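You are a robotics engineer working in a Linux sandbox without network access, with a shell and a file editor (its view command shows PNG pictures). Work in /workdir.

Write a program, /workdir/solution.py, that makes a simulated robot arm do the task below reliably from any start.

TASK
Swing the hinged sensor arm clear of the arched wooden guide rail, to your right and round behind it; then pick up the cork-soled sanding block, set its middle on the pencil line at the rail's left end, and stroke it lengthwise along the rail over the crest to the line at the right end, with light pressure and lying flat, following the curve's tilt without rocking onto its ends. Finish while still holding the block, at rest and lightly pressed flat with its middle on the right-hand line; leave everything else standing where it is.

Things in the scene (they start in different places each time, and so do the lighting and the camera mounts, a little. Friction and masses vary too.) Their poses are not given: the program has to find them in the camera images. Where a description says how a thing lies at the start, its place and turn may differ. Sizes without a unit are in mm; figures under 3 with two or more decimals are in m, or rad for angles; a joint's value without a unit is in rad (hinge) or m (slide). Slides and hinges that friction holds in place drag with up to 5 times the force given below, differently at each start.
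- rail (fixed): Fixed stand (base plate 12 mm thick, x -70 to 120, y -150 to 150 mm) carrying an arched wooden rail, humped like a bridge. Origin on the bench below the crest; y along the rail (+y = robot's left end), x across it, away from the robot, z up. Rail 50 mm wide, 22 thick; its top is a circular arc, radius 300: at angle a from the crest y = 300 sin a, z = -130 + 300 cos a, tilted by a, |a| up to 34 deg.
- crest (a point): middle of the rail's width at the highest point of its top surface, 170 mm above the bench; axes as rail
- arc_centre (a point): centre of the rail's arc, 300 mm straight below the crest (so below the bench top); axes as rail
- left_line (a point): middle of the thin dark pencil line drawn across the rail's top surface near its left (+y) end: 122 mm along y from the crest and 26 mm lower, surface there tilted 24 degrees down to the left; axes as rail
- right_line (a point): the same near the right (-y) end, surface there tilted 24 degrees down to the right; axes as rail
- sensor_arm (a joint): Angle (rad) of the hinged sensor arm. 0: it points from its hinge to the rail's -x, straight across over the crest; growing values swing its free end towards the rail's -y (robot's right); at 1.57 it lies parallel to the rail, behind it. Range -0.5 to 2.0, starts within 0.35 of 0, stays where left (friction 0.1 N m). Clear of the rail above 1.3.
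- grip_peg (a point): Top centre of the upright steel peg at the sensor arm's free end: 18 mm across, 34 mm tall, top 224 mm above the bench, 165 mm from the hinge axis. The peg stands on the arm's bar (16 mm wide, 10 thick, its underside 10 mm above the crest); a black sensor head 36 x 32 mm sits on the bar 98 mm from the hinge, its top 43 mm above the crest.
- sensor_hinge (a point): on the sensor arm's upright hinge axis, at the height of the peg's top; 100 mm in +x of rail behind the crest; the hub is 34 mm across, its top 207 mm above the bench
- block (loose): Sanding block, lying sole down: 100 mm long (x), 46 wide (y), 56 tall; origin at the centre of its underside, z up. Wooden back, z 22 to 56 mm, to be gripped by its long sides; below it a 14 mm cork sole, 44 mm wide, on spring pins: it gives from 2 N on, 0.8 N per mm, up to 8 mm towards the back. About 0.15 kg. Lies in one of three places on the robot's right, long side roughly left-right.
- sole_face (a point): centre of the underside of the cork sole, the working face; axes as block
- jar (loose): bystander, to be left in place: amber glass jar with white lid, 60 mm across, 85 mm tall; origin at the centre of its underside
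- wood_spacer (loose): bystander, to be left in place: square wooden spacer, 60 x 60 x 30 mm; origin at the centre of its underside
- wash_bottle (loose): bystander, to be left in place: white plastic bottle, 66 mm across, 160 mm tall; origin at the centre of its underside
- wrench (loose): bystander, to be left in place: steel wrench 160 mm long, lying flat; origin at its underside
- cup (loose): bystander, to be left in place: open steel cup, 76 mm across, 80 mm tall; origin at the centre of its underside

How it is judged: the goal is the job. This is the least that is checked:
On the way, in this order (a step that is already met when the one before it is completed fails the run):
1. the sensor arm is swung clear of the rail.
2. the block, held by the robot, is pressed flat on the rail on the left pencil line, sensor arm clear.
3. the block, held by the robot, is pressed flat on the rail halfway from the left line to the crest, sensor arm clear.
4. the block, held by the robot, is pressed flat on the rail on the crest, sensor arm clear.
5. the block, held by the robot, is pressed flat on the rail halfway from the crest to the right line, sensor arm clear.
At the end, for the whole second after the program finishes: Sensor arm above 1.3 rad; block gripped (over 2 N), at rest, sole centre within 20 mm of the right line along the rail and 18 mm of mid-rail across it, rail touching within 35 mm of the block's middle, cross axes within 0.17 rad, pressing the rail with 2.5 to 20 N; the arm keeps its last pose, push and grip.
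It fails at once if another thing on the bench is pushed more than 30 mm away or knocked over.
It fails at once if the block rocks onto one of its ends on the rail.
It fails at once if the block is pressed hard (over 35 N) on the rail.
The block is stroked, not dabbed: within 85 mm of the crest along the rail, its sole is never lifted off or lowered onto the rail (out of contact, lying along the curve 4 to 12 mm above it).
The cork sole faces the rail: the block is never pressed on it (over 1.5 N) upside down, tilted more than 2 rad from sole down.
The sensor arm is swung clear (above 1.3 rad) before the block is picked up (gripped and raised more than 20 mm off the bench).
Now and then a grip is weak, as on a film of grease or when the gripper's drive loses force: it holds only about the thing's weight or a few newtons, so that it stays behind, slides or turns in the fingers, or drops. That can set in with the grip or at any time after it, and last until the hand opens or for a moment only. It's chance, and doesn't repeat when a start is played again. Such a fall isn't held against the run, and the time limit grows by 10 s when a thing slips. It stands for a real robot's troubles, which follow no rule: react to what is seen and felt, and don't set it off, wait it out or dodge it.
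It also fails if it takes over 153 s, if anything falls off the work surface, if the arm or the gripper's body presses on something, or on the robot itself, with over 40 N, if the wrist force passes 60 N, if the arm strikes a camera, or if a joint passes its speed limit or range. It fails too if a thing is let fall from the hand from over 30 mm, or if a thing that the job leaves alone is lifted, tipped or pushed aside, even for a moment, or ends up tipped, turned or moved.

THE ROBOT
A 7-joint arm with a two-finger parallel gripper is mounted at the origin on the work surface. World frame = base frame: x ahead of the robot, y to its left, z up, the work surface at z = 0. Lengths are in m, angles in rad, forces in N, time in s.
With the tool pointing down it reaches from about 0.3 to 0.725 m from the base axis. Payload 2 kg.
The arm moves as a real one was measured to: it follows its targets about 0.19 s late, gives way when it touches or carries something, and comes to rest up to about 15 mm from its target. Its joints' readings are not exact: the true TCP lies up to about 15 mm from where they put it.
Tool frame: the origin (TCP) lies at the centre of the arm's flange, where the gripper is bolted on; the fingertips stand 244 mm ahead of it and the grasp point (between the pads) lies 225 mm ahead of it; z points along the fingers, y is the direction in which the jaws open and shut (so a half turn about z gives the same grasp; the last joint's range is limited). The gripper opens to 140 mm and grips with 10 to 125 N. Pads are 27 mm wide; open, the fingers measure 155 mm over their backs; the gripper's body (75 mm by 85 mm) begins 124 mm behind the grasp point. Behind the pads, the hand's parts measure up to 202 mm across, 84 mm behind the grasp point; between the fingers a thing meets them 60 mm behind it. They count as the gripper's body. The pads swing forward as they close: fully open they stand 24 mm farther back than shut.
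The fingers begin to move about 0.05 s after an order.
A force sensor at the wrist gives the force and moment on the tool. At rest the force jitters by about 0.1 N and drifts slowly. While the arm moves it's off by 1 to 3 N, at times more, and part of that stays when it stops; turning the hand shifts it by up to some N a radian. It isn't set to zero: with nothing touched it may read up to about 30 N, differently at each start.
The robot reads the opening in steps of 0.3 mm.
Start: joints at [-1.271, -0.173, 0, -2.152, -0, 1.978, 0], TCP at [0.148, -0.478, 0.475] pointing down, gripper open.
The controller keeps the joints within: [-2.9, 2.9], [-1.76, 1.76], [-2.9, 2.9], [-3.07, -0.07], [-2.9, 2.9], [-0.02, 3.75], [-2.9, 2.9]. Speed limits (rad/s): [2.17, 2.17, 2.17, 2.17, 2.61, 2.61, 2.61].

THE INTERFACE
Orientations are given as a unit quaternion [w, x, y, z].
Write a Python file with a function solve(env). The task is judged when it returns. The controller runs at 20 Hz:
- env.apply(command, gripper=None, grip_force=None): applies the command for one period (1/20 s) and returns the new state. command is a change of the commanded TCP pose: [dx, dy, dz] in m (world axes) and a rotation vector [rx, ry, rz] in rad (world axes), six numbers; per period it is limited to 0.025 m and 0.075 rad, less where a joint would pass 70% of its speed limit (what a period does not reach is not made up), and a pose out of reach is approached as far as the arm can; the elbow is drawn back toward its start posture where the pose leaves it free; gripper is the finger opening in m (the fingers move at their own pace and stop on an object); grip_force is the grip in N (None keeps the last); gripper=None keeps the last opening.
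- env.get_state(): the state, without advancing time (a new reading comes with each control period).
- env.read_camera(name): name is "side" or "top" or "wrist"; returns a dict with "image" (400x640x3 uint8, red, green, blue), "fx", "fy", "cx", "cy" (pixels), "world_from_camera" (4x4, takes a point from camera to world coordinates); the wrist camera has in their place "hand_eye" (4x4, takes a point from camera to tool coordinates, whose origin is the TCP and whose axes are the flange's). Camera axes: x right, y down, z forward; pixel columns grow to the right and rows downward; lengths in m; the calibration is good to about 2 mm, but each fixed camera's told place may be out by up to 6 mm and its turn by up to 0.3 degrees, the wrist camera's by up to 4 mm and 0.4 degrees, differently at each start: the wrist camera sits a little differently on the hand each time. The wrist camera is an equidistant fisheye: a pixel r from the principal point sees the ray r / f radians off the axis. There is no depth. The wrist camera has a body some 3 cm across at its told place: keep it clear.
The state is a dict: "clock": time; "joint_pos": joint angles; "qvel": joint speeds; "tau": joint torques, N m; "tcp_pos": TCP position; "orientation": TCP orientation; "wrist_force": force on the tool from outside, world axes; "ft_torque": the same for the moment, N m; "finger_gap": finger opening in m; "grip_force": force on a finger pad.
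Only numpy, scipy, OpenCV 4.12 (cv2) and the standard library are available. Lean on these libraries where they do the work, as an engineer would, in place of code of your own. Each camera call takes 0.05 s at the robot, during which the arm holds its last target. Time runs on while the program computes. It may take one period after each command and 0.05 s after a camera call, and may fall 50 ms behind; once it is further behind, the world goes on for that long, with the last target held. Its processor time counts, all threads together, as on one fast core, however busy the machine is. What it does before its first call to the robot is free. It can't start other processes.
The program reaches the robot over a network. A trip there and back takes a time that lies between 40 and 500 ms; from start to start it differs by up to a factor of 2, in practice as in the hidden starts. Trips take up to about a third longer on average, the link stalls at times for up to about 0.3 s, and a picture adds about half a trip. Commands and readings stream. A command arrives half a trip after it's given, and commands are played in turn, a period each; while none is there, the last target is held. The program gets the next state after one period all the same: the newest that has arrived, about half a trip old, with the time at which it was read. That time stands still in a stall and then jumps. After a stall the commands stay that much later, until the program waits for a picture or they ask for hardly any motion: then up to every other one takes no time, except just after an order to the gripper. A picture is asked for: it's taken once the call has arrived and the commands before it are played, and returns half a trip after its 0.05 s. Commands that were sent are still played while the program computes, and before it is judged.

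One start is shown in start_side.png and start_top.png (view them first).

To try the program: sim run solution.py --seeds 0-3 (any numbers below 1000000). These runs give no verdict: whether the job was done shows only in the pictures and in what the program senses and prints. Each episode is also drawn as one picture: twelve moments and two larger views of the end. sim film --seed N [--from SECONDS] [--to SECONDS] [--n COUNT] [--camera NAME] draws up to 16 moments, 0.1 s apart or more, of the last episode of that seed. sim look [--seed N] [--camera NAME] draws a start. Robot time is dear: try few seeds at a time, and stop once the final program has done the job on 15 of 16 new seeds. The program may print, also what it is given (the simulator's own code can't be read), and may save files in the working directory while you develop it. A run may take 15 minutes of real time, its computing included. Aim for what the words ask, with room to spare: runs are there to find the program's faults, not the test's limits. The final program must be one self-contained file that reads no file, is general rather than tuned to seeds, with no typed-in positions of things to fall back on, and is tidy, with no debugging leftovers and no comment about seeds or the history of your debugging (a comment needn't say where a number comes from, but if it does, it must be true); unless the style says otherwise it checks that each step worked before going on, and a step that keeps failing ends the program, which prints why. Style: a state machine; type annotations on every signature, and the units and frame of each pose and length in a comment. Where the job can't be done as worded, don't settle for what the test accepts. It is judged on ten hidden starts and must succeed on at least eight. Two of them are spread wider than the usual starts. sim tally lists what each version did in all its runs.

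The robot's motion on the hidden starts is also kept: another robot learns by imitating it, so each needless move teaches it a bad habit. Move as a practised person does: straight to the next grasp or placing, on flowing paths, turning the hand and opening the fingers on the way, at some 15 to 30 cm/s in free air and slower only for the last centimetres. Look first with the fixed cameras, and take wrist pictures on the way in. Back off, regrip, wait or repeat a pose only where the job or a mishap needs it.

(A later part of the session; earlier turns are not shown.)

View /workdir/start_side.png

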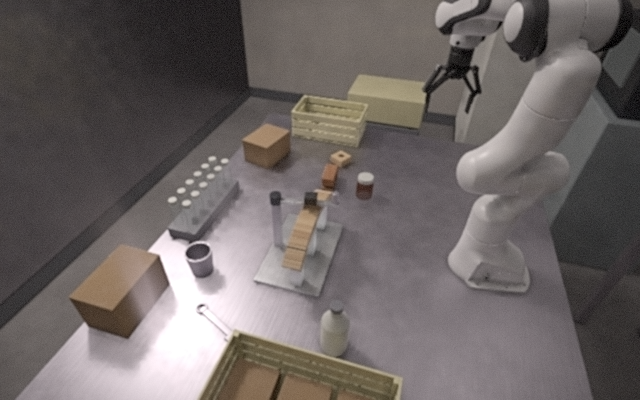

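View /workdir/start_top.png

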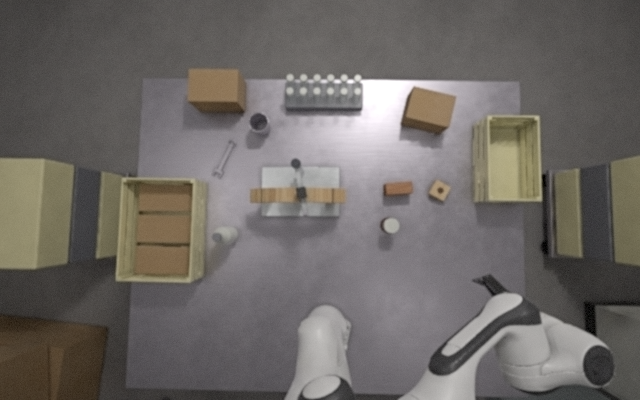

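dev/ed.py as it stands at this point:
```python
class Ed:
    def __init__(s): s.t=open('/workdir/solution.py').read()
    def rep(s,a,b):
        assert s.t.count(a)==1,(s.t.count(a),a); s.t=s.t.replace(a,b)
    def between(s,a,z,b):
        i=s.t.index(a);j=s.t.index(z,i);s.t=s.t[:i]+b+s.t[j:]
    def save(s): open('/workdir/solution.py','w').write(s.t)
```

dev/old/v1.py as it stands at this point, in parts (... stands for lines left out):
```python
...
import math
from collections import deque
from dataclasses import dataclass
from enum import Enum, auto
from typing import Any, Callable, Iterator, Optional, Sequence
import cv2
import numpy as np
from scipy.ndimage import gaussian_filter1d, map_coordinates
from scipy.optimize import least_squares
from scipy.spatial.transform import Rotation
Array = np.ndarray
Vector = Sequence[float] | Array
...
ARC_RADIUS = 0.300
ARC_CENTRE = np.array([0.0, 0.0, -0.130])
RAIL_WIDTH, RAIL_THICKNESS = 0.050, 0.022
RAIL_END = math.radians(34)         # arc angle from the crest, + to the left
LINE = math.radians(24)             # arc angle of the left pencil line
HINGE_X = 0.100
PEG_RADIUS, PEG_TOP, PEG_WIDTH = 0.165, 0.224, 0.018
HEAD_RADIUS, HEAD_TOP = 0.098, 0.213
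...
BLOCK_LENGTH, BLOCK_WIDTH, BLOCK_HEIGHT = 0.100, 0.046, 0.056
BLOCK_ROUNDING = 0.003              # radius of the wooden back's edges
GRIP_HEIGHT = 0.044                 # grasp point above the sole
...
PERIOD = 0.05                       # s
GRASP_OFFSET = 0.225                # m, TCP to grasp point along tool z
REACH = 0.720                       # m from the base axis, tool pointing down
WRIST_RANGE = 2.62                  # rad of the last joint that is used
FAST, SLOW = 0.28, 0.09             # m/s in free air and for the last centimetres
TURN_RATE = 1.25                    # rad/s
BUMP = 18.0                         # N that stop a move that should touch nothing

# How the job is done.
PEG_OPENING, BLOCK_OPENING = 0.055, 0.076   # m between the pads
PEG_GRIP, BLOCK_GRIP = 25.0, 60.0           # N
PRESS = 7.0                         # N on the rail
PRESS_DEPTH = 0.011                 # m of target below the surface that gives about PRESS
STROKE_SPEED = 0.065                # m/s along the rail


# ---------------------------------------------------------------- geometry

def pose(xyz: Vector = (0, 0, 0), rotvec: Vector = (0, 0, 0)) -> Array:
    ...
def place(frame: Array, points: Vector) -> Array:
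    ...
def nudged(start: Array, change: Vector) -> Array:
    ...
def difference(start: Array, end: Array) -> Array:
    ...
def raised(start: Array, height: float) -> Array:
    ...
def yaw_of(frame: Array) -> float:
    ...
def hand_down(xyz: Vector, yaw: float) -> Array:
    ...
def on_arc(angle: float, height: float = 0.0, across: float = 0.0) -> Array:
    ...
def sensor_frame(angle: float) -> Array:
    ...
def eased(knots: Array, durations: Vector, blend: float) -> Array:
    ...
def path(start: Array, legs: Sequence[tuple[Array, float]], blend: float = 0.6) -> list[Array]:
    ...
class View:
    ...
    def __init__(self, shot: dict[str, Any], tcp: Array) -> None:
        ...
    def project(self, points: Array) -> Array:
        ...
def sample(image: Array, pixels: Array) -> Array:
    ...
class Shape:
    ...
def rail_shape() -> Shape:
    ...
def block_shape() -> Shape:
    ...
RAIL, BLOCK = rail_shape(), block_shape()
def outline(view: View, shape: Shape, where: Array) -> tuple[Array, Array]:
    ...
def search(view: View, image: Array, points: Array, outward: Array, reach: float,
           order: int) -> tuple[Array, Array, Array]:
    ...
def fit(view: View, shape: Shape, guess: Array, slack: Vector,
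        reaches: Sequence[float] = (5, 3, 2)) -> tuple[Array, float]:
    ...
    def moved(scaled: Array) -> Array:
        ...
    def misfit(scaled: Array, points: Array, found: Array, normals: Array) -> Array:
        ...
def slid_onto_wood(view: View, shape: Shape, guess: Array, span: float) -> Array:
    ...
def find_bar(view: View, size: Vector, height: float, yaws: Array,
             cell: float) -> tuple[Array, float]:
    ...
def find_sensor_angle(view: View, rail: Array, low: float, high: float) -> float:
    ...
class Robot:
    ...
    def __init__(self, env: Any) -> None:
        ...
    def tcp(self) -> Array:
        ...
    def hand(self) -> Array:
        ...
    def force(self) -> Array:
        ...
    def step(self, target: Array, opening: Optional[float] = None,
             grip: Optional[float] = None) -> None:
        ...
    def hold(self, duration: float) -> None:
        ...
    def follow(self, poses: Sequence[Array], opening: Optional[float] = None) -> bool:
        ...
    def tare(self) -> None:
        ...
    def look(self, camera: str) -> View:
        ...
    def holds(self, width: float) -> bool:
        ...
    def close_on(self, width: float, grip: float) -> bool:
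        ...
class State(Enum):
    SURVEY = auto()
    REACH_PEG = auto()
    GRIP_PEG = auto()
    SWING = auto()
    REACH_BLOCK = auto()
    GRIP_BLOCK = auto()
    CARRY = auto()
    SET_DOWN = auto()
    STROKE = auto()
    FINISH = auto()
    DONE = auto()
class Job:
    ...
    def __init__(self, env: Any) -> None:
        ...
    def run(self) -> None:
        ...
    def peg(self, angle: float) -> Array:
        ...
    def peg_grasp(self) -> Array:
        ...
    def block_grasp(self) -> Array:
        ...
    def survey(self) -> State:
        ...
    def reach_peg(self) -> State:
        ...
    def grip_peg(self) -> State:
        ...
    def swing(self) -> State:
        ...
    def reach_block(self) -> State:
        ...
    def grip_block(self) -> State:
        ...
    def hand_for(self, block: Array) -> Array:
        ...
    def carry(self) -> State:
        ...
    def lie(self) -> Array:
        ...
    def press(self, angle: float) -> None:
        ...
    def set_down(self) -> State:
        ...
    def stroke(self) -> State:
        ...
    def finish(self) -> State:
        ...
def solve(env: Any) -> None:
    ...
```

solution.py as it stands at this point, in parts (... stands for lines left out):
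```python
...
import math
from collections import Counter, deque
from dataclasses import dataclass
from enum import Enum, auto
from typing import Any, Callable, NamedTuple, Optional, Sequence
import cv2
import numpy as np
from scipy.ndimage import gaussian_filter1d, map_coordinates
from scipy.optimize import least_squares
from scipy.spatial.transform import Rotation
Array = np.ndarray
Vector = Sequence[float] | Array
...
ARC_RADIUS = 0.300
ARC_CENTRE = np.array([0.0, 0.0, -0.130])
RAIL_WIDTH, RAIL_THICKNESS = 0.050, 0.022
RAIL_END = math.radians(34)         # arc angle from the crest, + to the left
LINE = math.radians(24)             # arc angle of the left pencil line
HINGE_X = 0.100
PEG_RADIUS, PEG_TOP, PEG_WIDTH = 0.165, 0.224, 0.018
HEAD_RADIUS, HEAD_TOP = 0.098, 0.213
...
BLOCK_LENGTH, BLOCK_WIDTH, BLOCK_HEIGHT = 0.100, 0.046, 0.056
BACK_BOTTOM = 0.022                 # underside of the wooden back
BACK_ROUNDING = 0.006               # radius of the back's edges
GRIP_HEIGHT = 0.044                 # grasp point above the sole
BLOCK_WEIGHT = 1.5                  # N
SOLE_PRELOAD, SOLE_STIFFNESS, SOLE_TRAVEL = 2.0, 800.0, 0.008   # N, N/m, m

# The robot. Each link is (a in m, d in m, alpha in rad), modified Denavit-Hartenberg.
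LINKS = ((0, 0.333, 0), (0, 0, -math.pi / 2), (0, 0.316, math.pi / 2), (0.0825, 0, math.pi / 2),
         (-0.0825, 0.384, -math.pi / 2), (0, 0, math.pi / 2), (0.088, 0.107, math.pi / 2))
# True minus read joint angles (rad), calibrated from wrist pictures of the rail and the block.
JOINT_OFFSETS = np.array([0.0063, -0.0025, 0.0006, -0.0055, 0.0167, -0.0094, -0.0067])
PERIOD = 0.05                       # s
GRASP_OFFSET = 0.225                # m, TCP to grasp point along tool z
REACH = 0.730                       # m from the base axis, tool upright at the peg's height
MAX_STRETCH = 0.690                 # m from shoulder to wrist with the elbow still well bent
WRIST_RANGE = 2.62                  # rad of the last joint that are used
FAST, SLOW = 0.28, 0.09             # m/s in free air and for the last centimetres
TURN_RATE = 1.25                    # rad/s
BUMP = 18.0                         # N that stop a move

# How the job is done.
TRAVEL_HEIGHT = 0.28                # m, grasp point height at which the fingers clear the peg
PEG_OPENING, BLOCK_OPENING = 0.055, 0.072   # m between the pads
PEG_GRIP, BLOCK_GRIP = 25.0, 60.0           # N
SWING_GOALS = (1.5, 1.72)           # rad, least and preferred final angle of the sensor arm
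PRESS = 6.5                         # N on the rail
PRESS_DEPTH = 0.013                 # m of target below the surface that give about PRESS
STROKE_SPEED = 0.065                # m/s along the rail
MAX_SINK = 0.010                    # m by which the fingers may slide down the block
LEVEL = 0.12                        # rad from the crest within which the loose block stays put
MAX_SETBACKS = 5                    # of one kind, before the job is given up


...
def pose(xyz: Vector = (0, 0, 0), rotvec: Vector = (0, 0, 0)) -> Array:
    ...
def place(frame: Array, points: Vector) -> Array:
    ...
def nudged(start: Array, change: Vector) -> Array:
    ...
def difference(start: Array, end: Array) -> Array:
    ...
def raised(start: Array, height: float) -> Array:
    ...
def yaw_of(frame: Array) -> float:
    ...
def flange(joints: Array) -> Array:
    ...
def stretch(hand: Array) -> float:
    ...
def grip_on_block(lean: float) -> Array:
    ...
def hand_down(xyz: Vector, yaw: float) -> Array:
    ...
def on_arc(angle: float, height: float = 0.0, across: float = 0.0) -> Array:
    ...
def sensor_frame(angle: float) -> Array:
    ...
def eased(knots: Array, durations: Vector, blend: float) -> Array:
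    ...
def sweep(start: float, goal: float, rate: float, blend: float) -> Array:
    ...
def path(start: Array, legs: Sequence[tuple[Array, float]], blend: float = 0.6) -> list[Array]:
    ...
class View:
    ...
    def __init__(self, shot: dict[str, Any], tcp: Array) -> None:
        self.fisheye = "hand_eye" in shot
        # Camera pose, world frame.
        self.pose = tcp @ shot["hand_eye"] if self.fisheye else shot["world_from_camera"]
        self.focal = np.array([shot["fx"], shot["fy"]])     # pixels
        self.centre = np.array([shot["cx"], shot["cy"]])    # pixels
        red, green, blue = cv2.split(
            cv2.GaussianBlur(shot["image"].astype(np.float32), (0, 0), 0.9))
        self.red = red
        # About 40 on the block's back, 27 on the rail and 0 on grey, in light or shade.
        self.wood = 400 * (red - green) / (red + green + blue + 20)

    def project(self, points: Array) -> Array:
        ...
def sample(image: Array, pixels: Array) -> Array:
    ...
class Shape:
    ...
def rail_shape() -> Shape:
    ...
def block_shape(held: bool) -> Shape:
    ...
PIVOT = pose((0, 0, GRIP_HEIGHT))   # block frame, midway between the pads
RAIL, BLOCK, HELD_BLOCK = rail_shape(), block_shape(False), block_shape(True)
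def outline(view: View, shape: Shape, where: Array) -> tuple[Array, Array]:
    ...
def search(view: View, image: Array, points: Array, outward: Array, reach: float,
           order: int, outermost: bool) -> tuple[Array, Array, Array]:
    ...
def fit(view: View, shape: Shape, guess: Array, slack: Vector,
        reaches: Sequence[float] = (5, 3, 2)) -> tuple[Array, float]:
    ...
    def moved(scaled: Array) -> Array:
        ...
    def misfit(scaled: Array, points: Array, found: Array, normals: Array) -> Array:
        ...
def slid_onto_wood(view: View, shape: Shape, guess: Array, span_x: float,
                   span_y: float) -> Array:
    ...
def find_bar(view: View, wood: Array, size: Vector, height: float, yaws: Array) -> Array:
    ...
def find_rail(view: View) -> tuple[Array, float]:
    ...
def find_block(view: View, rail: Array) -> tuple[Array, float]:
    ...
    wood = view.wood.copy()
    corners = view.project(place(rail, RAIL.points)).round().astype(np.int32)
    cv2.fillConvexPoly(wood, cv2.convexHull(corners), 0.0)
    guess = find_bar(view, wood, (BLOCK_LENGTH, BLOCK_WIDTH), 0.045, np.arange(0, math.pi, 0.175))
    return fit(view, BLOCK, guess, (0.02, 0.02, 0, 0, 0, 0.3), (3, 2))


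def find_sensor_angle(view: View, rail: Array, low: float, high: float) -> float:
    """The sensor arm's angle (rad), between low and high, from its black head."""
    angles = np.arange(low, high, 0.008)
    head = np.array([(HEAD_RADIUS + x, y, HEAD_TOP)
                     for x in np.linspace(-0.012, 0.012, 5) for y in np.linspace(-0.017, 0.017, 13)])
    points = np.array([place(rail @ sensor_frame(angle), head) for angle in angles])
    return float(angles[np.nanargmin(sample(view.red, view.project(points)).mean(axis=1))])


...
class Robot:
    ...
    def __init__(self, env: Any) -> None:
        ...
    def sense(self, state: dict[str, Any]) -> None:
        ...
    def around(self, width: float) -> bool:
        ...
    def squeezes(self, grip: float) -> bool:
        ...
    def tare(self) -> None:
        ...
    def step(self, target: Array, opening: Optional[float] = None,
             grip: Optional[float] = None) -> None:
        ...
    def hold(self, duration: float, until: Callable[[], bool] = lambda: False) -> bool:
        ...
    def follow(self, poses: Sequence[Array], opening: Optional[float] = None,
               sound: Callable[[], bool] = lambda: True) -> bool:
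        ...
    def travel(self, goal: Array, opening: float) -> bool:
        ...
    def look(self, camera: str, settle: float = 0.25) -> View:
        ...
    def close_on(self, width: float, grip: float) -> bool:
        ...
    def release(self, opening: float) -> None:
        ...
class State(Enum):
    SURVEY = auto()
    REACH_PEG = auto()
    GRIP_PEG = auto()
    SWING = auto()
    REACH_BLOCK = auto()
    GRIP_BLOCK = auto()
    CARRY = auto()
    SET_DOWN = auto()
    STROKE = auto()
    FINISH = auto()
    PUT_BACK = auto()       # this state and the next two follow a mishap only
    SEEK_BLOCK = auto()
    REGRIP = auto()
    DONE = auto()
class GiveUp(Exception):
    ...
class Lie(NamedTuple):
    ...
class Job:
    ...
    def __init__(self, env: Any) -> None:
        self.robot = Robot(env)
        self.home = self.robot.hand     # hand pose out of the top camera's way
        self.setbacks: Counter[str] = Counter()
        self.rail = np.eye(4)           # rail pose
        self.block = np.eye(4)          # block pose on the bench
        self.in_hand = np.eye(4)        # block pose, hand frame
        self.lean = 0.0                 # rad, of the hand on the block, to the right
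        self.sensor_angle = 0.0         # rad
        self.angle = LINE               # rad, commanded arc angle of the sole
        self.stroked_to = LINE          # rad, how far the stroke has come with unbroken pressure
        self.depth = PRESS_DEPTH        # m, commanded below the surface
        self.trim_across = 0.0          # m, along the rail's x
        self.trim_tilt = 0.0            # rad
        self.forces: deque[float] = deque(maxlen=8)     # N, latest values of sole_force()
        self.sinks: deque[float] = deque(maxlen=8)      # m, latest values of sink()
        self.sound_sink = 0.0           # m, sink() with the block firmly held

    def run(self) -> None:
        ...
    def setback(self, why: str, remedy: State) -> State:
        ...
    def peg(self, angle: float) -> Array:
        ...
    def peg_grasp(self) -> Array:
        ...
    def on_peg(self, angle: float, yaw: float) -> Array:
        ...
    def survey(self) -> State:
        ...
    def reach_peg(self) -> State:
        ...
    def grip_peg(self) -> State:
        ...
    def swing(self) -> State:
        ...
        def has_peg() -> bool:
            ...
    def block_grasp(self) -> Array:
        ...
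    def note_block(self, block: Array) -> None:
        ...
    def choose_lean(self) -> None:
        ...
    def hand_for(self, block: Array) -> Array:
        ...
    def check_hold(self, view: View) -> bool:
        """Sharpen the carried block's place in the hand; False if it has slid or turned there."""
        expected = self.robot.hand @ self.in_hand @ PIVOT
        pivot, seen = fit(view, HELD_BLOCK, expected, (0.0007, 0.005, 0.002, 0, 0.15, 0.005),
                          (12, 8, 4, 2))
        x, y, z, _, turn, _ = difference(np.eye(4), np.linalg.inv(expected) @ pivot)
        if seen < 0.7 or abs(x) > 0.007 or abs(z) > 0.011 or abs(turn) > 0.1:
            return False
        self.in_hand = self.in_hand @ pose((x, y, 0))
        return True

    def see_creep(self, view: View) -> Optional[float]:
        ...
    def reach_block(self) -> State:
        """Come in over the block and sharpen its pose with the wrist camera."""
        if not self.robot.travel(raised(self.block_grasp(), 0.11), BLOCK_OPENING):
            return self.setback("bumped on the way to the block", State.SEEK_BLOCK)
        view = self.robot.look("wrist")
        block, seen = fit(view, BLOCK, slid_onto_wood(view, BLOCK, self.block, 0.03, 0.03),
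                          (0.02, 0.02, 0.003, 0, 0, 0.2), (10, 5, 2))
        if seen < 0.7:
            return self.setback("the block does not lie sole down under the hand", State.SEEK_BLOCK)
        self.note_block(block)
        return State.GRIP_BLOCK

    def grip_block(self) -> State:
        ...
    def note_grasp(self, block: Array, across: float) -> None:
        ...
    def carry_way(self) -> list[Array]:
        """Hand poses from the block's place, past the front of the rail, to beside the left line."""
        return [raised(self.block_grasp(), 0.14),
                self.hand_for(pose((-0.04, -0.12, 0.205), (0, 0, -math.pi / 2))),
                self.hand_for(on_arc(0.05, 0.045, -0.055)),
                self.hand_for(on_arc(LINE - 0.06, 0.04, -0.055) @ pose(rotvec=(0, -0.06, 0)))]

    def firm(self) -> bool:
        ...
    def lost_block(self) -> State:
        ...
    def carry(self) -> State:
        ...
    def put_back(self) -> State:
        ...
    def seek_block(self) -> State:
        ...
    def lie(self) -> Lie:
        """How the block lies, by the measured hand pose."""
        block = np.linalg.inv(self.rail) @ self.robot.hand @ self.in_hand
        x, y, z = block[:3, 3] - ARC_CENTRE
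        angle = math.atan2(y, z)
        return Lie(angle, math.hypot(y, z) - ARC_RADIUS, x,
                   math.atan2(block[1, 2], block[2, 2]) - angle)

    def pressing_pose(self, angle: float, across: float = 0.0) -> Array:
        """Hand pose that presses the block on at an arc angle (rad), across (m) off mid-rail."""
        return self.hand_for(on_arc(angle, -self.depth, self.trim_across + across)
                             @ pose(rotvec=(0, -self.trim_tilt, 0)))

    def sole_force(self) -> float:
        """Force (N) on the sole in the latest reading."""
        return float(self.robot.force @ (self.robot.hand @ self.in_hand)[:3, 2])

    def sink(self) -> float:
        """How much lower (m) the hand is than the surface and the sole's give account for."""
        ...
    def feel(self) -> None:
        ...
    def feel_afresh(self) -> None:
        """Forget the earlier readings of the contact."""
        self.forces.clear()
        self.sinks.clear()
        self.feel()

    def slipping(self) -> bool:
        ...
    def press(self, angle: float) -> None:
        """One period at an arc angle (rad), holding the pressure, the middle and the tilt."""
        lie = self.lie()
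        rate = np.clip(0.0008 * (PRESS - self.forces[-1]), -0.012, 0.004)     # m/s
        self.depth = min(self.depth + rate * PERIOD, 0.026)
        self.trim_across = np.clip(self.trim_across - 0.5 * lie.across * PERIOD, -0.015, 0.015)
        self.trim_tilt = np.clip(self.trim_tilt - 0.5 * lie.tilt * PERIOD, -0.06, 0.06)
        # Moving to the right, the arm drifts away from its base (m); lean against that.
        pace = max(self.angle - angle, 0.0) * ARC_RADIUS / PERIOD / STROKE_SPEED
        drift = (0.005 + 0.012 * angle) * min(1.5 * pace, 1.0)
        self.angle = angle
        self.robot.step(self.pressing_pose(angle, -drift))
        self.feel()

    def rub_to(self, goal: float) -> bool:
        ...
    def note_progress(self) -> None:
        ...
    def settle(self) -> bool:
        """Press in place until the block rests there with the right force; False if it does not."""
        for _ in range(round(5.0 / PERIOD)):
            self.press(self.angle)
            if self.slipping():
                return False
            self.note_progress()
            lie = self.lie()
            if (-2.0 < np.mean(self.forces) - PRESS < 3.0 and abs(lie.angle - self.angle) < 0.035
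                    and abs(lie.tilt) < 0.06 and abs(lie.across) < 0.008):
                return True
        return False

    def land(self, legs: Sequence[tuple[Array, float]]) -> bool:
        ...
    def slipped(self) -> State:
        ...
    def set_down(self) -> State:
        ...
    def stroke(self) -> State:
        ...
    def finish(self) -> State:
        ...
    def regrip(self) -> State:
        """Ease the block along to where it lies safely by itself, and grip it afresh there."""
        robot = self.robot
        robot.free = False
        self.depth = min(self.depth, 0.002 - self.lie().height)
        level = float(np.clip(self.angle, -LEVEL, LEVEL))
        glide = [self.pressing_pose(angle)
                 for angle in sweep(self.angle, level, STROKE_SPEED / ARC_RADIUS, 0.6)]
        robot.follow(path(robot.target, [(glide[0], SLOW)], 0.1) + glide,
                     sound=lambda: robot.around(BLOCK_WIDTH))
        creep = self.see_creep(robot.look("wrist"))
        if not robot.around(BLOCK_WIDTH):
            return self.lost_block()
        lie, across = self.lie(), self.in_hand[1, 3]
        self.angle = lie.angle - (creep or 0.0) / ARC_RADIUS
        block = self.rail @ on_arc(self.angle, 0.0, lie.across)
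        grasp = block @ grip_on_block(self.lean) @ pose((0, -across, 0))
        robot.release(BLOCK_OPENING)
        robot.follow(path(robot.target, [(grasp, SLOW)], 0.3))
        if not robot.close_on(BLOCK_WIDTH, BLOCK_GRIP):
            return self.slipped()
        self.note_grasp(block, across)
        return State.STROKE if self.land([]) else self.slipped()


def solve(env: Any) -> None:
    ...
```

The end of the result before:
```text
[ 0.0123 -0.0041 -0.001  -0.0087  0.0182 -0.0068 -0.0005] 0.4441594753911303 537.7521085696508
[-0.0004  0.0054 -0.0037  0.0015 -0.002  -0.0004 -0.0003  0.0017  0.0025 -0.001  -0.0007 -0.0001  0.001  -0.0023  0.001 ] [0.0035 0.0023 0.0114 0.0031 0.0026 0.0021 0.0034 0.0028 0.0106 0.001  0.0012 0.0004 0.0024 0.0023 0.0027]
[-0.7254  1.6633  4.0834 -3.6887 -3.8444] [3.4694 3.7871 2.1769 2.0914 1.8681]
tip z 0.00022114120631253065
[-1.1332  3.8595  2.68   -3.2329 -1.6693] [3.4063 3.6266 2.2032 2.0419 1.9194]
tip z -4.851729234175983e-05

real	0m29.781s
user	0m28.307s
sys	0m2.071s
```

```bash
cd /workdir/dev; python3 - <<'E'
from ed import Ed
e=Ed()
e.rep("[0.0063, -0.0025, 0.0006, -0.0055, 0.0167, -0.0094, -0.0067]","[0.0123, -0.0041, -0.0010, -0.0087, 0.0182, -0.0068, -0.0005]")
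e.rep("calibrated from wrist pictures of the rail and the block.","calibrated from pictures of the rail.")
e.rep("PRESS = 6.5 ","PRESS = 7.0 ");e.rep("PRESS_DEPTH = 0.013 ","PRESS_DEPTH = 0.014 ")
e.rep("-2.0 < np.mean(self.forces) - PRESS < 3.0","abs(np.mean(self.forces) - PRESS) < 2.5")
e.rep("and abs(lie.tilt) < 0.06 and abs(lie.across) < 0.008):","and abs(lie.tilt) < 0.06 and abs(lie.across) < 0.008\n                    and self.robot.grips[-1] > BLOCK_GRIP / 2):")
e.rep("abs(turn) > 0.1:","abs(turn) > 0.095:")
e.rep("raised(self.block_grasp(), 0.14)","raised(self.block_grasp(), 0.155)")
e.rep("self.depth = min(self.depth, 0.002 - self.lie().height)","self.depth = max(min(self.depth, 0.002 - self.lie().height), 0.004)")
e.between("    def pressing_pose","    def sole_force",'''    def pressing_pose(self, angle: float, across: float = 0.0, tilt: float = 0.0) -> Array:
        """Hand pose that presses the block on at an arc angle (rad).

        across (m) and tilt (rad) are added to the trims; they are measured as in Lie.
        """
        return self.hand_for(on_arc(angle, -self.depth, self.trim_across + across)
                             @ pose(rotvec=(0, -self.trim_tilt - tilt, 0)))

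''')
e.between("        # Moving to the right, the arm","        self.feel()",'''        # Moving to the right, the arm drifts away from its base (m) and tilts early (rad), most
        # of all at the left end; the target is set off against both.
        pace = np.clip(1.5 * (self.angle - angle) * ARC_RADIUS / PERIOD / STROKE_SPEED, 0, 1)
        across, tilt = -(0.005 + 0.012 * angle) * pace, 0.06 * max(angle, 0.0) * pace
        self.angle = angle
        self.robot.step(self.pressing_pose(angle, across, tilt))
''')
e.rep("def find_sensor_angle",'''def back_colour(view: View, block: Array) -> float:
    """How wooden the palest part of the block's upper face looks; cork is paler than the back."""
    face = [(x, y, BLOCK_HEIGHT)
            for x in np.linspace(-0.035, 0.035, 5) for y in np.linspace(-0.016, 0.016, 9)]
    return float(np.nanpercentile(sample(view.wood, view.project(place(block, face))), 20))


def find_sensor_angle''')
e.rep('''        if seen < 0.7:
            return self.setback("the block does not lie sole down under the hand", State.SEEK_BLOCK)
''','''        colour = back_colour(view, block)
        if seen < 0.75 or colour < 0.7 * self.colour:
            return self.setback("the block does not lie sole down under the hand", State.SEEK_BLOCK)
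        self.colour = self.colour or colour
''')
e.rep("        self.in_hand = np.eye(4)  ","        self.colour = 0.0               # back_colour() of the block when first seen close up\n        self.in_hand = np.eye(4)  ")
e.rep("About 40 on the block's back, 27 on the rail and 0 on grey, in light or shade.","About 35 on the block's back, 25 on the rail and 0 on grey, in light or shade.")
e.save()
E
cd ..; awk 'length>100{print FILENAME": "FNR}' solution.py; wc -l solution.py; sed -n '345,$p' solution.py
```

```text
solution.py: 235
solution.py: 399
solution.py: 446
solution.py: 614
solution.py: 730
solution.py: 881
970 solution.py
    inner, outer = (
        sample(view.wood, view.project(place(guess, points + margin * outward + shifts[:, None])))
        for margin in (-0.003, 0.003))
    return guess @ pose(shifts[np.argmax(np.nansum(inner - outer, axis=1))])


def find_bar(view: View, wood: Array, size: Vector, height: float, yaws: Array) -> Array:
    """Find a free-standing wooden rectangle of size (m) at a height (m) within the arm's reach.

    Returns the pose on the bench under it, with x along its first side.
    """
    cell = 0.006    # m
    x, y = np.meshgrid(np.arange(0.2, 0.76, cell), np.arange(-0.65, 0.5, cell))
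    pixels = view.project(np.dstack([x, y, np.full_like(x, height)])).astype(np.float32)
    plan = cv2.remap(wood, pixels, None, cv2.INTER_LINEAR)
    half = int((max(size) / 2 + 0.03) / cell)
    v, u = np.mgrid[-half:half + 1, -half:half + 1] * cell
    scores = []
    for yaw in yaws:
        outside = np.maximum(abs(u * math.cos(yaw) + v * math.sin(yaw)) - size[0] / 2,
                             abs(v * math.cos(yaw) - u * math.sin(yaw)) - size[1] / 2)
        body, ring = outside < 0, (outside > 0.004) & (outside < 0.022)
        scores.append(cv2.filter2D(plan, -1, body / body.sum() - ring / ring.sum(),
                                   borderType=cv2.BORDER_REPLICATE))
    turn, row, column = np.unravel_index(np.argmax(scores), (len(yaws), *x.shape))
    return pose((x[row, column], y[row, column], 0), (0, 0, yaws[turn]))


def find_rail(view: View) -> tuple[Array, float]:
    """The rail's pose in the top camera's picture, and the share of its outline seen."""
    guess = find_bar(view, view.wood, (RAIL_WIDTH, 0.33), 0.15, np.arange(-0.7, 0.71, 0.07))
    return fit(view, RAIL, guess, (0.02, 0.02, 0, 0, 0, 0.1), (4, 2))


def find_block(view: View, rail: Array) -> tuple[Array, float]:
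    """The block's pose in the top camera's picture, and the share of its outline seen."""
    wood = view.wood.copy()
    corners = view.project(place(rail, RAIL.points)).round().astype(np.int32)
    cv2.fillConvexPoly(wood, cv2.convexHull(corners), 0.0)
    guess = find_bar(view, wood, (BLOCK_LENGTH, BLOCK_WIDTH), 0.045, np.arange(0, math.pi, 0.175))
    return fit(view, BLOCK, guess, (0.02, 0.02, 0, 0, 0, 0.3), (3, 2))


def back_colour(view: View, block: Array) -> float:
    """How wooden the palest part of the block's upper face looks; cork is paler than the back."""
    face = [(x, y, BLOCK_HEIGHT)
            for x in np.linspace(-0.035, 0.035, 5) for y in np.linspace(-0.016, 0.016, 9)]
    return float(np.nanpercentile(sample(view.wood, view.project(place(block, face))), 20))


def find_sensor_angle(view: View, rail: Array, low: float, high: float) -> float:
    """The sensor arm's angle (rad), between low and high, from its black head."""
    angles = np.arange(low, high, 0.008)
    head = np.array([(HEAD_RADIUS + x, y, HEAD_TOP)
                     for x in np.linspace(-0.012, 0.012, 5) for y in np.linspace(-0.017, 0.017, 13)])
    points = np.array([place(rail @ sensor_frame(angle), head) for angle in angles])
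    return float(angles[np.nanargmin(sample(view.red, view.project(points)).mean(axis=1))])


# ------------------------------------------------------------------- robot

class Robot:
    """Streams hand poses to the arm and keeps track of what it senses."""

    def __init__(self, env: Any) -> None:
        self.env = env
        state = env.get_state()
        self.bias_world = np.array(state["wrist_force"])    # N, world axes
        self.bias_hand = np.zeros(3)                        # N, hand axes
        self.free = True        # the hand touches nothing fixed, so readings show the bias
        self.free_readings: deque[tuple[Array, Array]] = deque(maxlen=600)
        self.grips: deque[float] = deque(maxlen=6)          # N on a pad, latest readings
        self.sense(state)
        self.target = self.held_at = self.hand      # hand poses: commanded, last holding something
        self.sent = flange(state["joint_pos"])      # commanded TCP pose as the controller has it

    def sense(self, state: dict[str, Any]) -> None:
        """Take in a new reading."""
        self.state = state
        self.tcp = flange(state["joint_pos"] + JOINT_OFFSETS)   # true TCP pose
        self.hand = self.tcp @ pose((0, 0, GRASP_OFFSET))       # true hand pose
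        self.gap = float(state["finger_gap"])                   # m
        self.grips.append(float(state["grip_force"]))
        laden = self.around(BLOCK_WIDTH)
        if laden:
            self.held_at = self.hand
        reading = state["wrist_force"] + np.array([0, 0, BLOCK_WEIGHT * laden])
        if self.free:
            self.free_readings.append((self.tcp[:3, :3], reading))
        # Contact force on the hand or on the block in it (N, world axes).
        self.force = reading - self.bias_world - self.tcp[:3, :3] @ self.bias_hand

    def around(self, width: float) -> bool:
        """Whether the fingers have stopped on something of about that width (m)."""
        return abs(self.gap - width) < 0.005

    def squeezes(self, grip: float) -> bool:
        """Whether the pads have lately felt at least half of a grip (N)."""
        return max(self.grips) > grip / 2

    def tare(self) -> None:
        """Fit the force sensor's bias: a part fixed in the world and a part turning with the hand."""
        turns, readings = (np.array(part) for part in zip(*self.free_readings))
        design = np.concatenate([np.broadcast_to(np.eye(3), turns.shape), turns], axis=2)
        design = np.r_[design.reshape(-1, 6), np.eye(6)[3:]]
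        self.bias_hand = np.linalg.lstsq(design, np.r_[readings.ravel(), 0, 0, 0])[0][3:]
        self.bias_world = np.mean(readings[-8:] - turns[-8:] @ self.bias_hand, axis=0)

    def step(self, target: Array, opening: Optional[float] = None,
             grip: Optional[float] = None) -> None:
        """Command a hand pose, and a finger opening (m) and grip (N), for one period."""
        as_read = flange(self.state["joint_pos"]) @ pose((0, 0, GRASP_OFFSET))
        command = nudged(target, difference(self.hand, as_read)) @ pose((0, 0, -GRASP_OFFSET))
        self.sense(self.env.apply(difference(self.sent, command), gripper=opening, grip_force=grip))
        self.target, self.sent = target, command

    def hold(self, duration: float, until: Callable[[], bool] = lambda: False) -> bool:
        """Keep the target for a duration (s), or until a condition is met; True if it was."""
        for _ in range(round(duration / PERIOD)):
            if until():
                return True
            self.step(self.target)
        return until()

    def follow(self, poses: Sequence[Array], opening: Optional[float] = None,
               sound: Callable[[], bool] = lambda: True) -> bool:
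        """Play hand poses, setting a finger opening (m) on the way.

        Stops and returns False if a condition is lost, or on a bump, to which it gives way.
        """
        for index, target in enumerate(poses):
            self.step(target, None if index else opening)
            if np.linalg.norm(self.force) > BUMP:
                for retreat in path(self.target, [(raised(self.hand, 0.005), FAST)], 0.2):
                    self.step(retreat)
                self.hold(1.0, lambda: np.linalg.norm(self.force) < BUMP / 2)
                return False
            if not sound():
                return False
        return True

    def travel(self, goal: Array, opening: float) -> bool:
        """Take the empty hand to a pose, over the stand if it lies any way off."""
        legs = [(goal, FAST)]
        if np.linalg.norm((goal - self.target)[:2, 3]) > 0.04:
            if goal[2, 3] < TRAVEL_HEIGHT:
                legs.insert(0, (raised(goal, TRAVEL_HEIGHT - 0.015 - goal[2, 3]), FAST))
            if self.target[2, 3] < TRAVEL_HEIGHT - 0.035:
                legs.insert(0, (raised(self.target, TRAVEL_HEIGHT - self.target[2, 3]), 0.2))
        return self.follow(path(self.target, legs), opening)

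    def look(self, camera: str, settle: float = 0.25) -> View:
        """Take a picture, after giving the arm a time (s) to catch up with its target."""
        self.hold(settle)
        shot = self.env.read_camera(camera)
        self.sense(self.env.get_state())
        return View(shot, self.tcp)

    def close_on(self, width: float, grip: float) -> bool:
        """Close the fingers with a grip (N); True once they squeeze a thing of that width (m)."""
        self.hold(0.15)
        self.step(self.target, 0.0, grip)
        return self.hold(1.8, lambda: self.around(width) and self.grips[-1] > grip / 2)

    def release(self, opening: float) -> None:
        """Open the fingers (m) and give them time to let go."""
        self.step(self.target, opening)
        self.hold(0.1)


# --------------------------------------------------------------------- job

class State(Enum):
    SURVEY = auto()
    REACH_PEG = auto()
    GRIP_PEG = auto()
    SWING = auto()
    REACH_BLOCK = auto()
    GRIP_BLOCK = auto()
    CARRY = auto()
    SET_DOWN = auto()
    STROKE = auto()
    FINISH = auto()
    PUT_BACK = auto()       # this state and the next two follow a mishap only
    SEEK_BLOCK = auto()
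    REGRIP = auto()
    DONE = auto()


class GiveUp(Exception):
    """The job cannot be finished; the message says why."""


class Lie(NamedTuple):
    """How the held block lies on the rail."""
    angle: float    # rad, arc angle of the sole's centre
    height: float   # m, of the unloaded sole above the surface
    across: float   # m, from mid-rail along the rail's x
    tilt: float     # rad, by which the block leans more to the left than the surface


class Job:
    """The state machine: the method named after a state does its step and returns the next."""

    def __init__(self, env: Any) -> None:
        self.robot = Robot(env)
        self.home = self.robot.hand     # hand pose out of the top camera's way
        self.setbacks: Counter[str] = Counter()
        self.rail = np.eye(4)           # rail pose
        self.block = np.eye(4)          # block pose on the bench
        self.colour = 0.0               # back_colour() of the block when first seen close up
        self.in_hand = np.eye(4)        # block pose, hand frame
        self.lean = 0.0                 # rad, of the hand on the block, to the right
        self.sensor_angle = 0.0         # rad
        self.angle = LINE               # rad, commanded arc angle of the sole
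        self.stroked_to = LINE          # rad, how far the stroke has come with unbroken pressure
        self.depth = PRESS_DEPTH        # m, commanded below the surface
        self.trim_across = 0.0          # m, along the rail's x
        self.trim_tilt = 0.0            # rad
        self.forces: deque[float] = deque(maxlen=8)     # N, latest values of sole_force()
        self.sinks: deque[float] = deque(maxlen=8)      # m, latest values of sink()
        self.sound_sink = 0.0           # m, sink() with the block firmly held

    def run(self) -> None:
        """Run the states in turn until the job is done."""
        state = State.SURVEY
        while state is not State.DONE:
            state = getattr(self, state.name.lower())()

    def setback(self, why: str, remedy: State) -> State:
        """Note a failed step and name the state that mends it; give up if it keeps failing."""
        self.setbacks[why] += 1
        if self.setbacks[why] >= MAX_SETBACKS:
            raise GiveUp(f"{why}, {MAX_SETBACKS} times")
        print(f"{why}; next: {remedy.name}")
        return remedy

    # The sensor arm.

    def peg(self, angle: float) -> Array:
        """World point (m) at which the peg is gripped when the sensor arm is at an angle (rad)."""
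        return place(self.rail @ sensor_frame(angle), (PEG_RADIUS, 0, PEG_TOP - 0.003))

    def peg_grasp(self) -> Array:
        """Hand pose on the peg, the jaws as nearly along the swing as the last joint allows."""
        peg = self.peg(self.sensor_angle)
        return hand_down(peg, max(yaw_of(self.rail) + self.sensor_angle - math.pi,
                                  math.atan2(peg[1], peg[0]) - WRIST_RANGE))

    def on_peg(self, angle: float, yaw: float) -> Array:
        """Hand pose on the peg at a sensor angle and hand yaw (rad), reaching outwards if far."""
        peg = self.peg(angle)
        distance = math.hypot(peg[0], peg[1])
        lean = max(distance - REACH, 0.0) / (GRASP_OFFSET + LINKS[-1][1])   # rad
        axis = np.array([peg[1], -peg[0], 0.0]) / distance
        return nudged(hand_down(peg, yaw), np.r_[0, 0, 0, lean * axis])

    def survey(self) -> State:
        """Find the rail, the sensor arm and the block with the top camera."""
        view = self.robot.look("top", 0.0)
        self.rail, rail_seen = find_rail(view)
        block, block_seen = find_block(view, self.rail)
        if min(rail_seen, block_seen) < 0.5:
            return self.setback("the top camera does not show the rail and the block", State.SURVEY)
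        self.note_block(block)
        self.sensor_angle = find_sensor_angle(view, self.rail, -0.5, 0.7)
        return State.REACH_PEG

    def reach_peg(self) -> State:
        """Come in over the peg and sharpen the rail's and the peg's places with the wrist camera."""
        if not self.robot.travel(raised(self.peg_grasp(), 0.085), PEG_OPENING):
            return self.setback("bumped on the way to the peg", State.REACH_PEG)
        view = self.robot.look("wrist")
        rail, seen = fit(view, RAIL, slid_onto_wood(view, RAIL, self.rail, 0.03, 0.03),
                         (0.02, 0.02, 0, 0, 0, 0.03))
        if seen < 0.35:
            return self.setback("the wrist camera does not show the rail", State.REACH_PEG)
        self.block[:2, 3] += (rail - self.rail)[:2, 3]
        self.rail = rail
        self.choose_lean()
        self.sensor_angle = find_sensor_angle(view, rail, self.sensor_angle - 0.2,
                                              self.sensor_angle + 0.2)
        return State.GRIP_PEG

    def grip_peg(self) -> State:
        """Lower the fingers round the peg and close them."""
        robot, grasp = self.robot, self.peg_grasp()
        robot.tare()
        robot.free = False
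        down = path(robot.target, [(raised(grasp, 0.035), 0.18), (grasp, SLOW)], 0.4)
        if robot.follow(down) and robot.close_on(PEG_WIDTH, PEG_GRIP):
            return State.SWING
        robot.release(PEG_OPENING)
        return self.setback("missed the peg", State.REACH_PEG)

    def swing(self) -> State:
        """Lead the peg round its hinge, turning the hand with it."""
        robot, start = self.robot, self.sensor_angle
        goal = max((angle for angle in np.linspace(*SWING_GOALS, 12)
                    if np.hypot(*self.peg(angle)[:2]) < REACH), default=SWING_GOALS[0])
        yaw = yaw_of(robot.target) - start

        def has_peg() -> bool:
< truncated lines 311-336 >
...(0, 0.35, 0.02)
                         if stretch(self.rail @ on_arc(LINE) @ grip_on_block(lean)) < MAX_STRETCH),
                        default=0.35)

    def hand_for(self, block: Array) -> Array:
        """Hand pose that puts the held block at a pose given in the rail frame."""
        return self.rail @ block @ np.linalg.inv(self.in_hand)

    def check_hold(self, view: View) -> bool:
        """Sharpen the carried block's place in the hand; False if it has slid or turned there."""
        expected = self.robot.hand @ self.in_hand @ PIVOT
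        pivot, seen = fit(view, HELD_BLOCK, expected, (0.0007, 0.005, 0.002, 0, 0.15, 0.005),
                          (12, 8, 4, 2))
        x, y, z, _, turn, _ = difference(np.eye(4), np.linalg.inv(expected) @ pivot)
        if seen < 0.7 or abs(x) > 0.007 or abs(z) > 0.011 or abs(turn) > 0.095:
            return False
        self.in_hand = self.in_hand @ pose((x, y, 0))
        return True

    def see_creep(self, view: View) -> Optional[float]:
        """How far (m, along its x) the block on the rail has crept in the fingers, if it shows."""
        expected = raised(self.robot.hand @ self.in_hand, max(self.sink(), 0.0))
        block, seen = fit(view, BLOCK, slid_onto_wood(view, BLOCK, expected, 0.036, 0.0),
                          (0.02, 0.002, 0.002, 0, 0, 0.005))
        return float((np.linalg.inv(expected) @ block)[0, 3]) if seen > 0.45 else None

    def reach_block(self) -> State:
        """Come in over the block and sharpen its pose with the wrist camera."""
        if not self.robot.travel(raised(self.block_grasp(), 0.11), BLOCK_OPENING):
            return self.setback("bumped on the way to the block", State.SEEK_BLOCK)
        view = self.robot.look("wrist")
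        block, seen = fit(view, BLOCK, slid_onto_wood(view, BLOCK, self.block, 0.03, 0.03),
                          (0.02, 0.02, 0.003, 0, 0, 0.2), (10, 5, 2))
        colour = back_colour(view, block)
        if seen < 0.75 or colour < 0.7 * self.colour:
            return self.setback("the block does not lie sole down under the hand", State.SEEK_BLOCK)
        self.colour = self.colour or colour
        self.note_block(block)
        return State.GRIP_BLOCK

    def grip_block(self) -> State:
        """Lower the fingers along the block's sides and close them."""
        robot, grasp = self.robot, self.block_grasp()
        aim = nudged(grasp, difference(robot.hand, robot.target) * (1, 1, 0, 1, 1, 0))
        down = path(robot.target, [(raised(aim, 0.06), 0.18), (aim, SLOW)], 0.4)
        if not (robot.follow(down) and robot.close_on(BLOCK_WIDTH, BLOCK_GRIP)):
            robot.release(BLOCK_OPENING)
            return self.setback("no firm grip on the block", State.REACH_BLOCK)
        self.note_grasp(self.block, 0.0)
        return State.CARRY

    def note_grasp(self, block: Array, across: float) -> None:
        """Record how a block at that pose sits in the closed fingers, across (m) along hand y."""
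        change = difference(pose(rotvec=(math.pi, 0, 0)), np.linalg.inv(self.robot.hand) @ block)
        self.in_hand = nudged(pose((0, across, 0), (math.pi, 0, 0)), change * (1, 0, 1, 0, 1, 0))

    def carry_way(self) -> list[Array]:
        """Hand poses from the block's place, past the front of the rail, to beside the left line."""
        return [raised(self.block_grasp(), 0.155),
                self.hand_for(pose((-0.04, -0.12, 0.205), (0, 0, -math.pi / 2))),
                self.hand_for(on_arc(0.05, 0.045, -0.055)),
                self.hand_for(on_arc(LINE - 0.06, 0.04, -0.055) @ pose(rotvec=(0, -0.06, 0)))]

    def firm(self) -> bool:
        """Whether the fingers are on the block with their full force."""
        return self.robot.around(BLOCK_WIDTH) and self.robot.squeezes(BLOCK_GRIP)

    def lost_block(self) -> State:
        """The block is gone from the fingers: it stayed behind, or it fell."""
        self.robot.free = False
        self.robot.release(BLOCK_OPENING)
        low = self.robot.held_at[2, 3] < GRIP_HEIGHT + 0.07
        return self.setback("lost the block", State.REACH_BLOCK if low else State.SEEK_BLOCK)

    def carry(self) -> State:
        """Lift the block, bring it beside the left line and look at the two together."""
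        robot = self.robot
        robot.free = True
        way = path(robot.target, list(zip(self.carry_way(), (0.22, FAST, FAST, 0.2))))
        view = robot.look("wrist") if robot.follow(way, sound=self.firm) else None
        if not robot.around(BLOCK_WIDTH):
            return self.lost_block()
        if view is None:
            return self.setback("the grip gave way on the way to the rail", State.PUT_BACK)
        if not self.check_hold(view):
            return self.setback("the block has moved in the fingers", State.PUT_BACK)
        rail, rail_seen = fit(view, RAIL, self.rail, (0.008, 0.008, 0, 0, 0, 0), (12, 5, 2))
        if rail_seen > 0.2:
            self.rail = rail
        return State.SET_DOWN

    def put_back(self) -> State:
        """Stand the block where it came from and let go, so as to grip it afresh."""
        robot, grasp = self.robot, self.block_grasp()
        robot.free = False
        along = (np.linalg.inv(self.rail) @ robot.target)[1, 3]
        passed = [(way, FAST) for way in reversed(self.carry_way()[:3])
                  if (np.linalg.inv(self.rail) @ way)[1, 3] < along - 0.02]
        near = robot.follow(path(robot.target, passed + [(raised(grasp, 0.025), 0.2)]),
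                            sound=lambda: robot.around(BLOCK_WIDTH))
        if not robot.around(BLOCK_WIDTH):
            return self.lost_block()
        if not near:
            return self.setback("bumped while putting the block back", State.PUT_BACK)
        robot.follow(path(robot.target, [(grasp, 0.025)], 0.2), sound=lambda: robot.force[2] < 5.0)
        robot.hold(0.2)
        robot.release(BLOCK_OPENING)
        return State.REACH_BLOCK

    def seek_block(self) -> State:
        """Get out of the top camera's way and find where the block has come to rest."""
        self.robot.travel(raised(self.home, TRAVEL_HEIGHT - self.home[2, 3]), BLOCK_OPENING)
        block, seen = find_block(self.robot.look("top"), self.rail)
        if seen < 0.4:
            return self.setback("the top camera does not show the block", State.SEEK_BLOCK)
        self.note_block(block)
        x, y, _ = place(np.linalg.inv(self.rail), self.block[:3, 3])
        if -0.105 < x < 0.19 and abs(y) < 0.215:
            raise GiveUp("the block has fallen too close to the stand for the hand to reach it")
        return State.REACH_BLOCK

    # Stroking.

    def lie(self) -> Lie:
        """How the block lies, by the measured hand pose."""
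        block = np.linalg.inv(self.rail) @ self.robot.hand @ self.in_hand
        x, y, z = block[:3, 3] - ARC_CENTRE
        angle = math.atan2(y, z)
        return Lie(angle, math.hypot(y, z) - ARC_RADIUS, x,
                   math.atan2(block[1, 2], block[2, 2]) - angle)

    def pressing_pose(self, angle: float, across: float = 0.0, tilt: float = 0.0) -> Array:
        """Hand pose that presses the block on at an arc angle (rad).

        across (m) and tilt (rad) are added to the trims; they are measured as in Lie.
        """
        return self.hand_for(on_arc(angle, -self.depth, self.trim_across + across)
                             @ pose(rotvec=(0, -self.trim_tilt - tilt, 0)))

    def sole_force(self) -> float:
        """Force (N) on the sole in the latest reading."""
        return float(self.robot.force @ (self.robot.hand @ self.in_hand)[:3, 2])

    def sink(self) -> float:
        """How much lower (m) the hand is than the surface and the sole's give account for."""
        give = np.clip((self.sole_force() - SOLE_PRELOAD) / SOLE_STIFFNESS, 0, SOLE_TRAVEL)
        return float(-self.lie().height - give)

    def feel(self) -> None:
        """Note the latest reading of the contact."""
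        self.forces.append(self.sole_force())
        self.sinks.append(self.sink())

    def feel_afresh(self) -> None:
        """Forget the earlier readings of the contact."""
        self.forces.clear()
        self.sinks.clear()
        self.feel()

    def slipping(self) -> bool:
        """Whether the grip has gone weak, or the fingers have slid down the block."""
        return not self.firm() or np.mean(self.sinks) > self.sound_sink + MAX_SINK

    def press(self, angle: float) -> None:
        """One period at an arc angle (rad), holding the pressure, the middle and the tilt."""
        lie = self.lie()
        rate = np.clip(0.0008 * (PRESS - self.forces[-1]), -0.012, 0.004)     # m/s
        self.depth = min(self.depth + rate * PERIOD, 0.026)
        self.trim_across = np.clip(self.trim_across - 0.5 * lie.across * PERIOD, -0.015, 0.015)
        self.trim_tilt = np.clip(self.trim_tilt - 0.5 * lie.tilt * PERIOD, -0.06, 0.06)
        # Moving to the right, the arm drifts away from its base (m) and tilts early (rad), most
        # of all at the left end; the target is set off against both.
        pace = np.clip(1.5 * (self.angle - angle) * ARC_RADIUS / PERIOD / STROKE_SPEED, 0, 1)
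        across, tilt = -(0.005 + 0.012 * angle) * pace, 0.06 * max(angle, 0.0) * pace
        self.angle = angle
        self.robot.step(self.pressing_pose(angle, across, tilt))
        self.feel()

    def rub_to(self, goal: float) -> bool:
        """Slide the pressed block to an arc angle (rad); False if it slips in the fingers."""
        for angle in sweep(self.angle, goal, STROKE_SPEED / ARC_RADIUS, 0.8):
            self.press(angle)
            if self.slipping():
                return False
            self.note_progress()
        return True

    def note_progress(self) -> None:
        """Extend the stroked stretch if the block is pressed on at its end."""
        angle = self.lie().angle
        if np.mean(self.forces) > 3.0 and self.stroked_to - 0.1 < angle < self.stroked_to:
            self.stroked_to = angle

    def settle(self) -> bool:
        """Press in place until the block rests there with the right force; False if it does not."""
        for _ in range(round(5.0 / PERIOD)):
            self.press(self.angle)
            if self.slipping():
                return False
            self.note_progress()
            lie = self.lie()
            if (abs(np.mean(self.forces) - PRESS) < 2.5 and abs(lie.angle - self.angle) < 0.035
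                    and abs(lie.tilt) < 0.06 and abs(lie.across) < 0.008
                    and self.robot.grips[-1] > BLOCK_GRIP / 2):
                return True
        return False

    def land(self, legs: Sequence[tuple[Array, float]]) -> bool:
        """Go through legs (hand pose, m/s) to press on the rail; True once the block rests there."""
        robot = self.robot
        self.depth, self.trim_across, self.trim_tilt = PRESS_DEPTH, 0.0, 0.0
        for target in path(robot.target, [*legs, (self.pressing_pose(self.angle), 0.035)], 0.4):
            if robot.free and self.lie().height < 0.025:
                robot.tare()
                robot.free = False
            if not robot.follow([target], sound=lambda: robot.around(BLOCK_WIDTH)):
                return False
        robot.hold(1.0, lambda: self.sole_force() > SOLE_PRELOAD + 1)
        robot.hold(0.1)
        self.feel_afresh()
        self.sound_sink = 0.004     # allows for the error in the surface's height until it is felt
        if not self.settle():
            return False
        self.sound_sink = float(np.clip(np.mean(self.sinks), 0.0, self.sound_sink))
        return True

    def slipped(self) -> State:
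        """The block could not be kept pressed on the rail."""
        if not self.robot.around(BLOCK_WIDTH):
            return self.lost_block()
        return self.setback("the block does not stay pressed on the rail", State.REGRIP)

    def set_down(self) -> State:
        """Set the block's middle on the left line, square to the surface, and press lightly."""
        self.angle = self.stroked_to = LINE
        if not self.land([(self.hand_for(on_arc(LINE, 0.028)), 0.15),
                          (self.hand_for(on_arc(LINE, 0.008)), SLOW)]):
            return self.slipped()
        return State.STROKE

    def stroke(self) -> State:
        """Stroke to the right line, first going back for any stretch that a slip left out."""
        resume = min(self.stroked_to + 0.15, LINE)
        if self.stroked_to < 0.05 - LINE:
            resume = self.angle
        if self.angle < resume and not (self.rub_to(resume) and self.settle()):
            return self.slipped()
        return State.FINISH if self.rub_to(-LINE) else self.slipped()

    def finish(self) -> State:
        """Check by touch and by eye that the block rests on the right line."""
        if not self.settle():
            return self.slipped()
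        if self.stroked_to > 0.05 - LINE:
            return self.setback("the pressure broke off during the stroke", State.STROKE)
        creep = self.see_creep(self.robot.look("wrist", 0.0))
        self.feel_afresh()
        if creep is None or not self.settle():
            return self.slipped()
        if abs(creep) > 0.007:
            self.in_hand = self.in_hand @ pose((creep, 0, 0))
            self.angle -= creep / ARC_RADIUS
            self.robot.follow(path(self.robot.target, [(self.pressing_pose(self.angle), SLOW)]))
            return self.setback("the block has crept off the right line", State.STROKE)
        return State.DONE

    def regrip(self) -> State:
        """Ease the block along to where it lies safely by itself, and grip it afresh there."""
        robot = self.robot
        robot.free = False
        self.depth = max(min(self.depth, 0.002 - self.lie().height), 0.004)
        level = float(np.clip(self.angle, -LEVEL, LEVEL))
        glide = [self.pressing_pose(angle)
                 for angle in sweep(self.angle, level, STROKE_SPEED / ARC_RADIUS, 0.6)]
        robot.follow(path(robot.target, [(glide[0], SLOW)], 0.1) + glide,
                     sound=lambda: robot.around(BLOCK_WIDTH))
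        creep = self.see_creep(robot.look("wrist"))
        if not robot.around(BLOCK_WIDTH):
            return self.lost_block()
        lie, across = self.lie(), self.in_hand[1, 3]
        self.angle = lie.angle - (creep or 0.0) / ARC_RADIUS
        block = self.rail @ on_arc(self.angle, 0.0, lie.across)
        grasp = block @ grip_on_block(self.lean) @ pose((0, -across, 0))
        robot.release(BLOCK_OPENING)
        robot.follow(path(robot.target, [(grasp, SLOW)], 0.3))
        if not robot.close_on(BLOCK_WIDTH, BLOCK_GRIP):
            return self.slipped()
        self.note_grasp(block, across)
        return State.STROKE if self.land([]) else self.slipped()


def solve(env: Any) -> None:
    """Do the job, or print why it could not be done."""
    cv2.setNumThreads(1)
    try:
        Job(env).run()
    except GiveUp as reason:
        print(f"Giving up: {reason}.")
```

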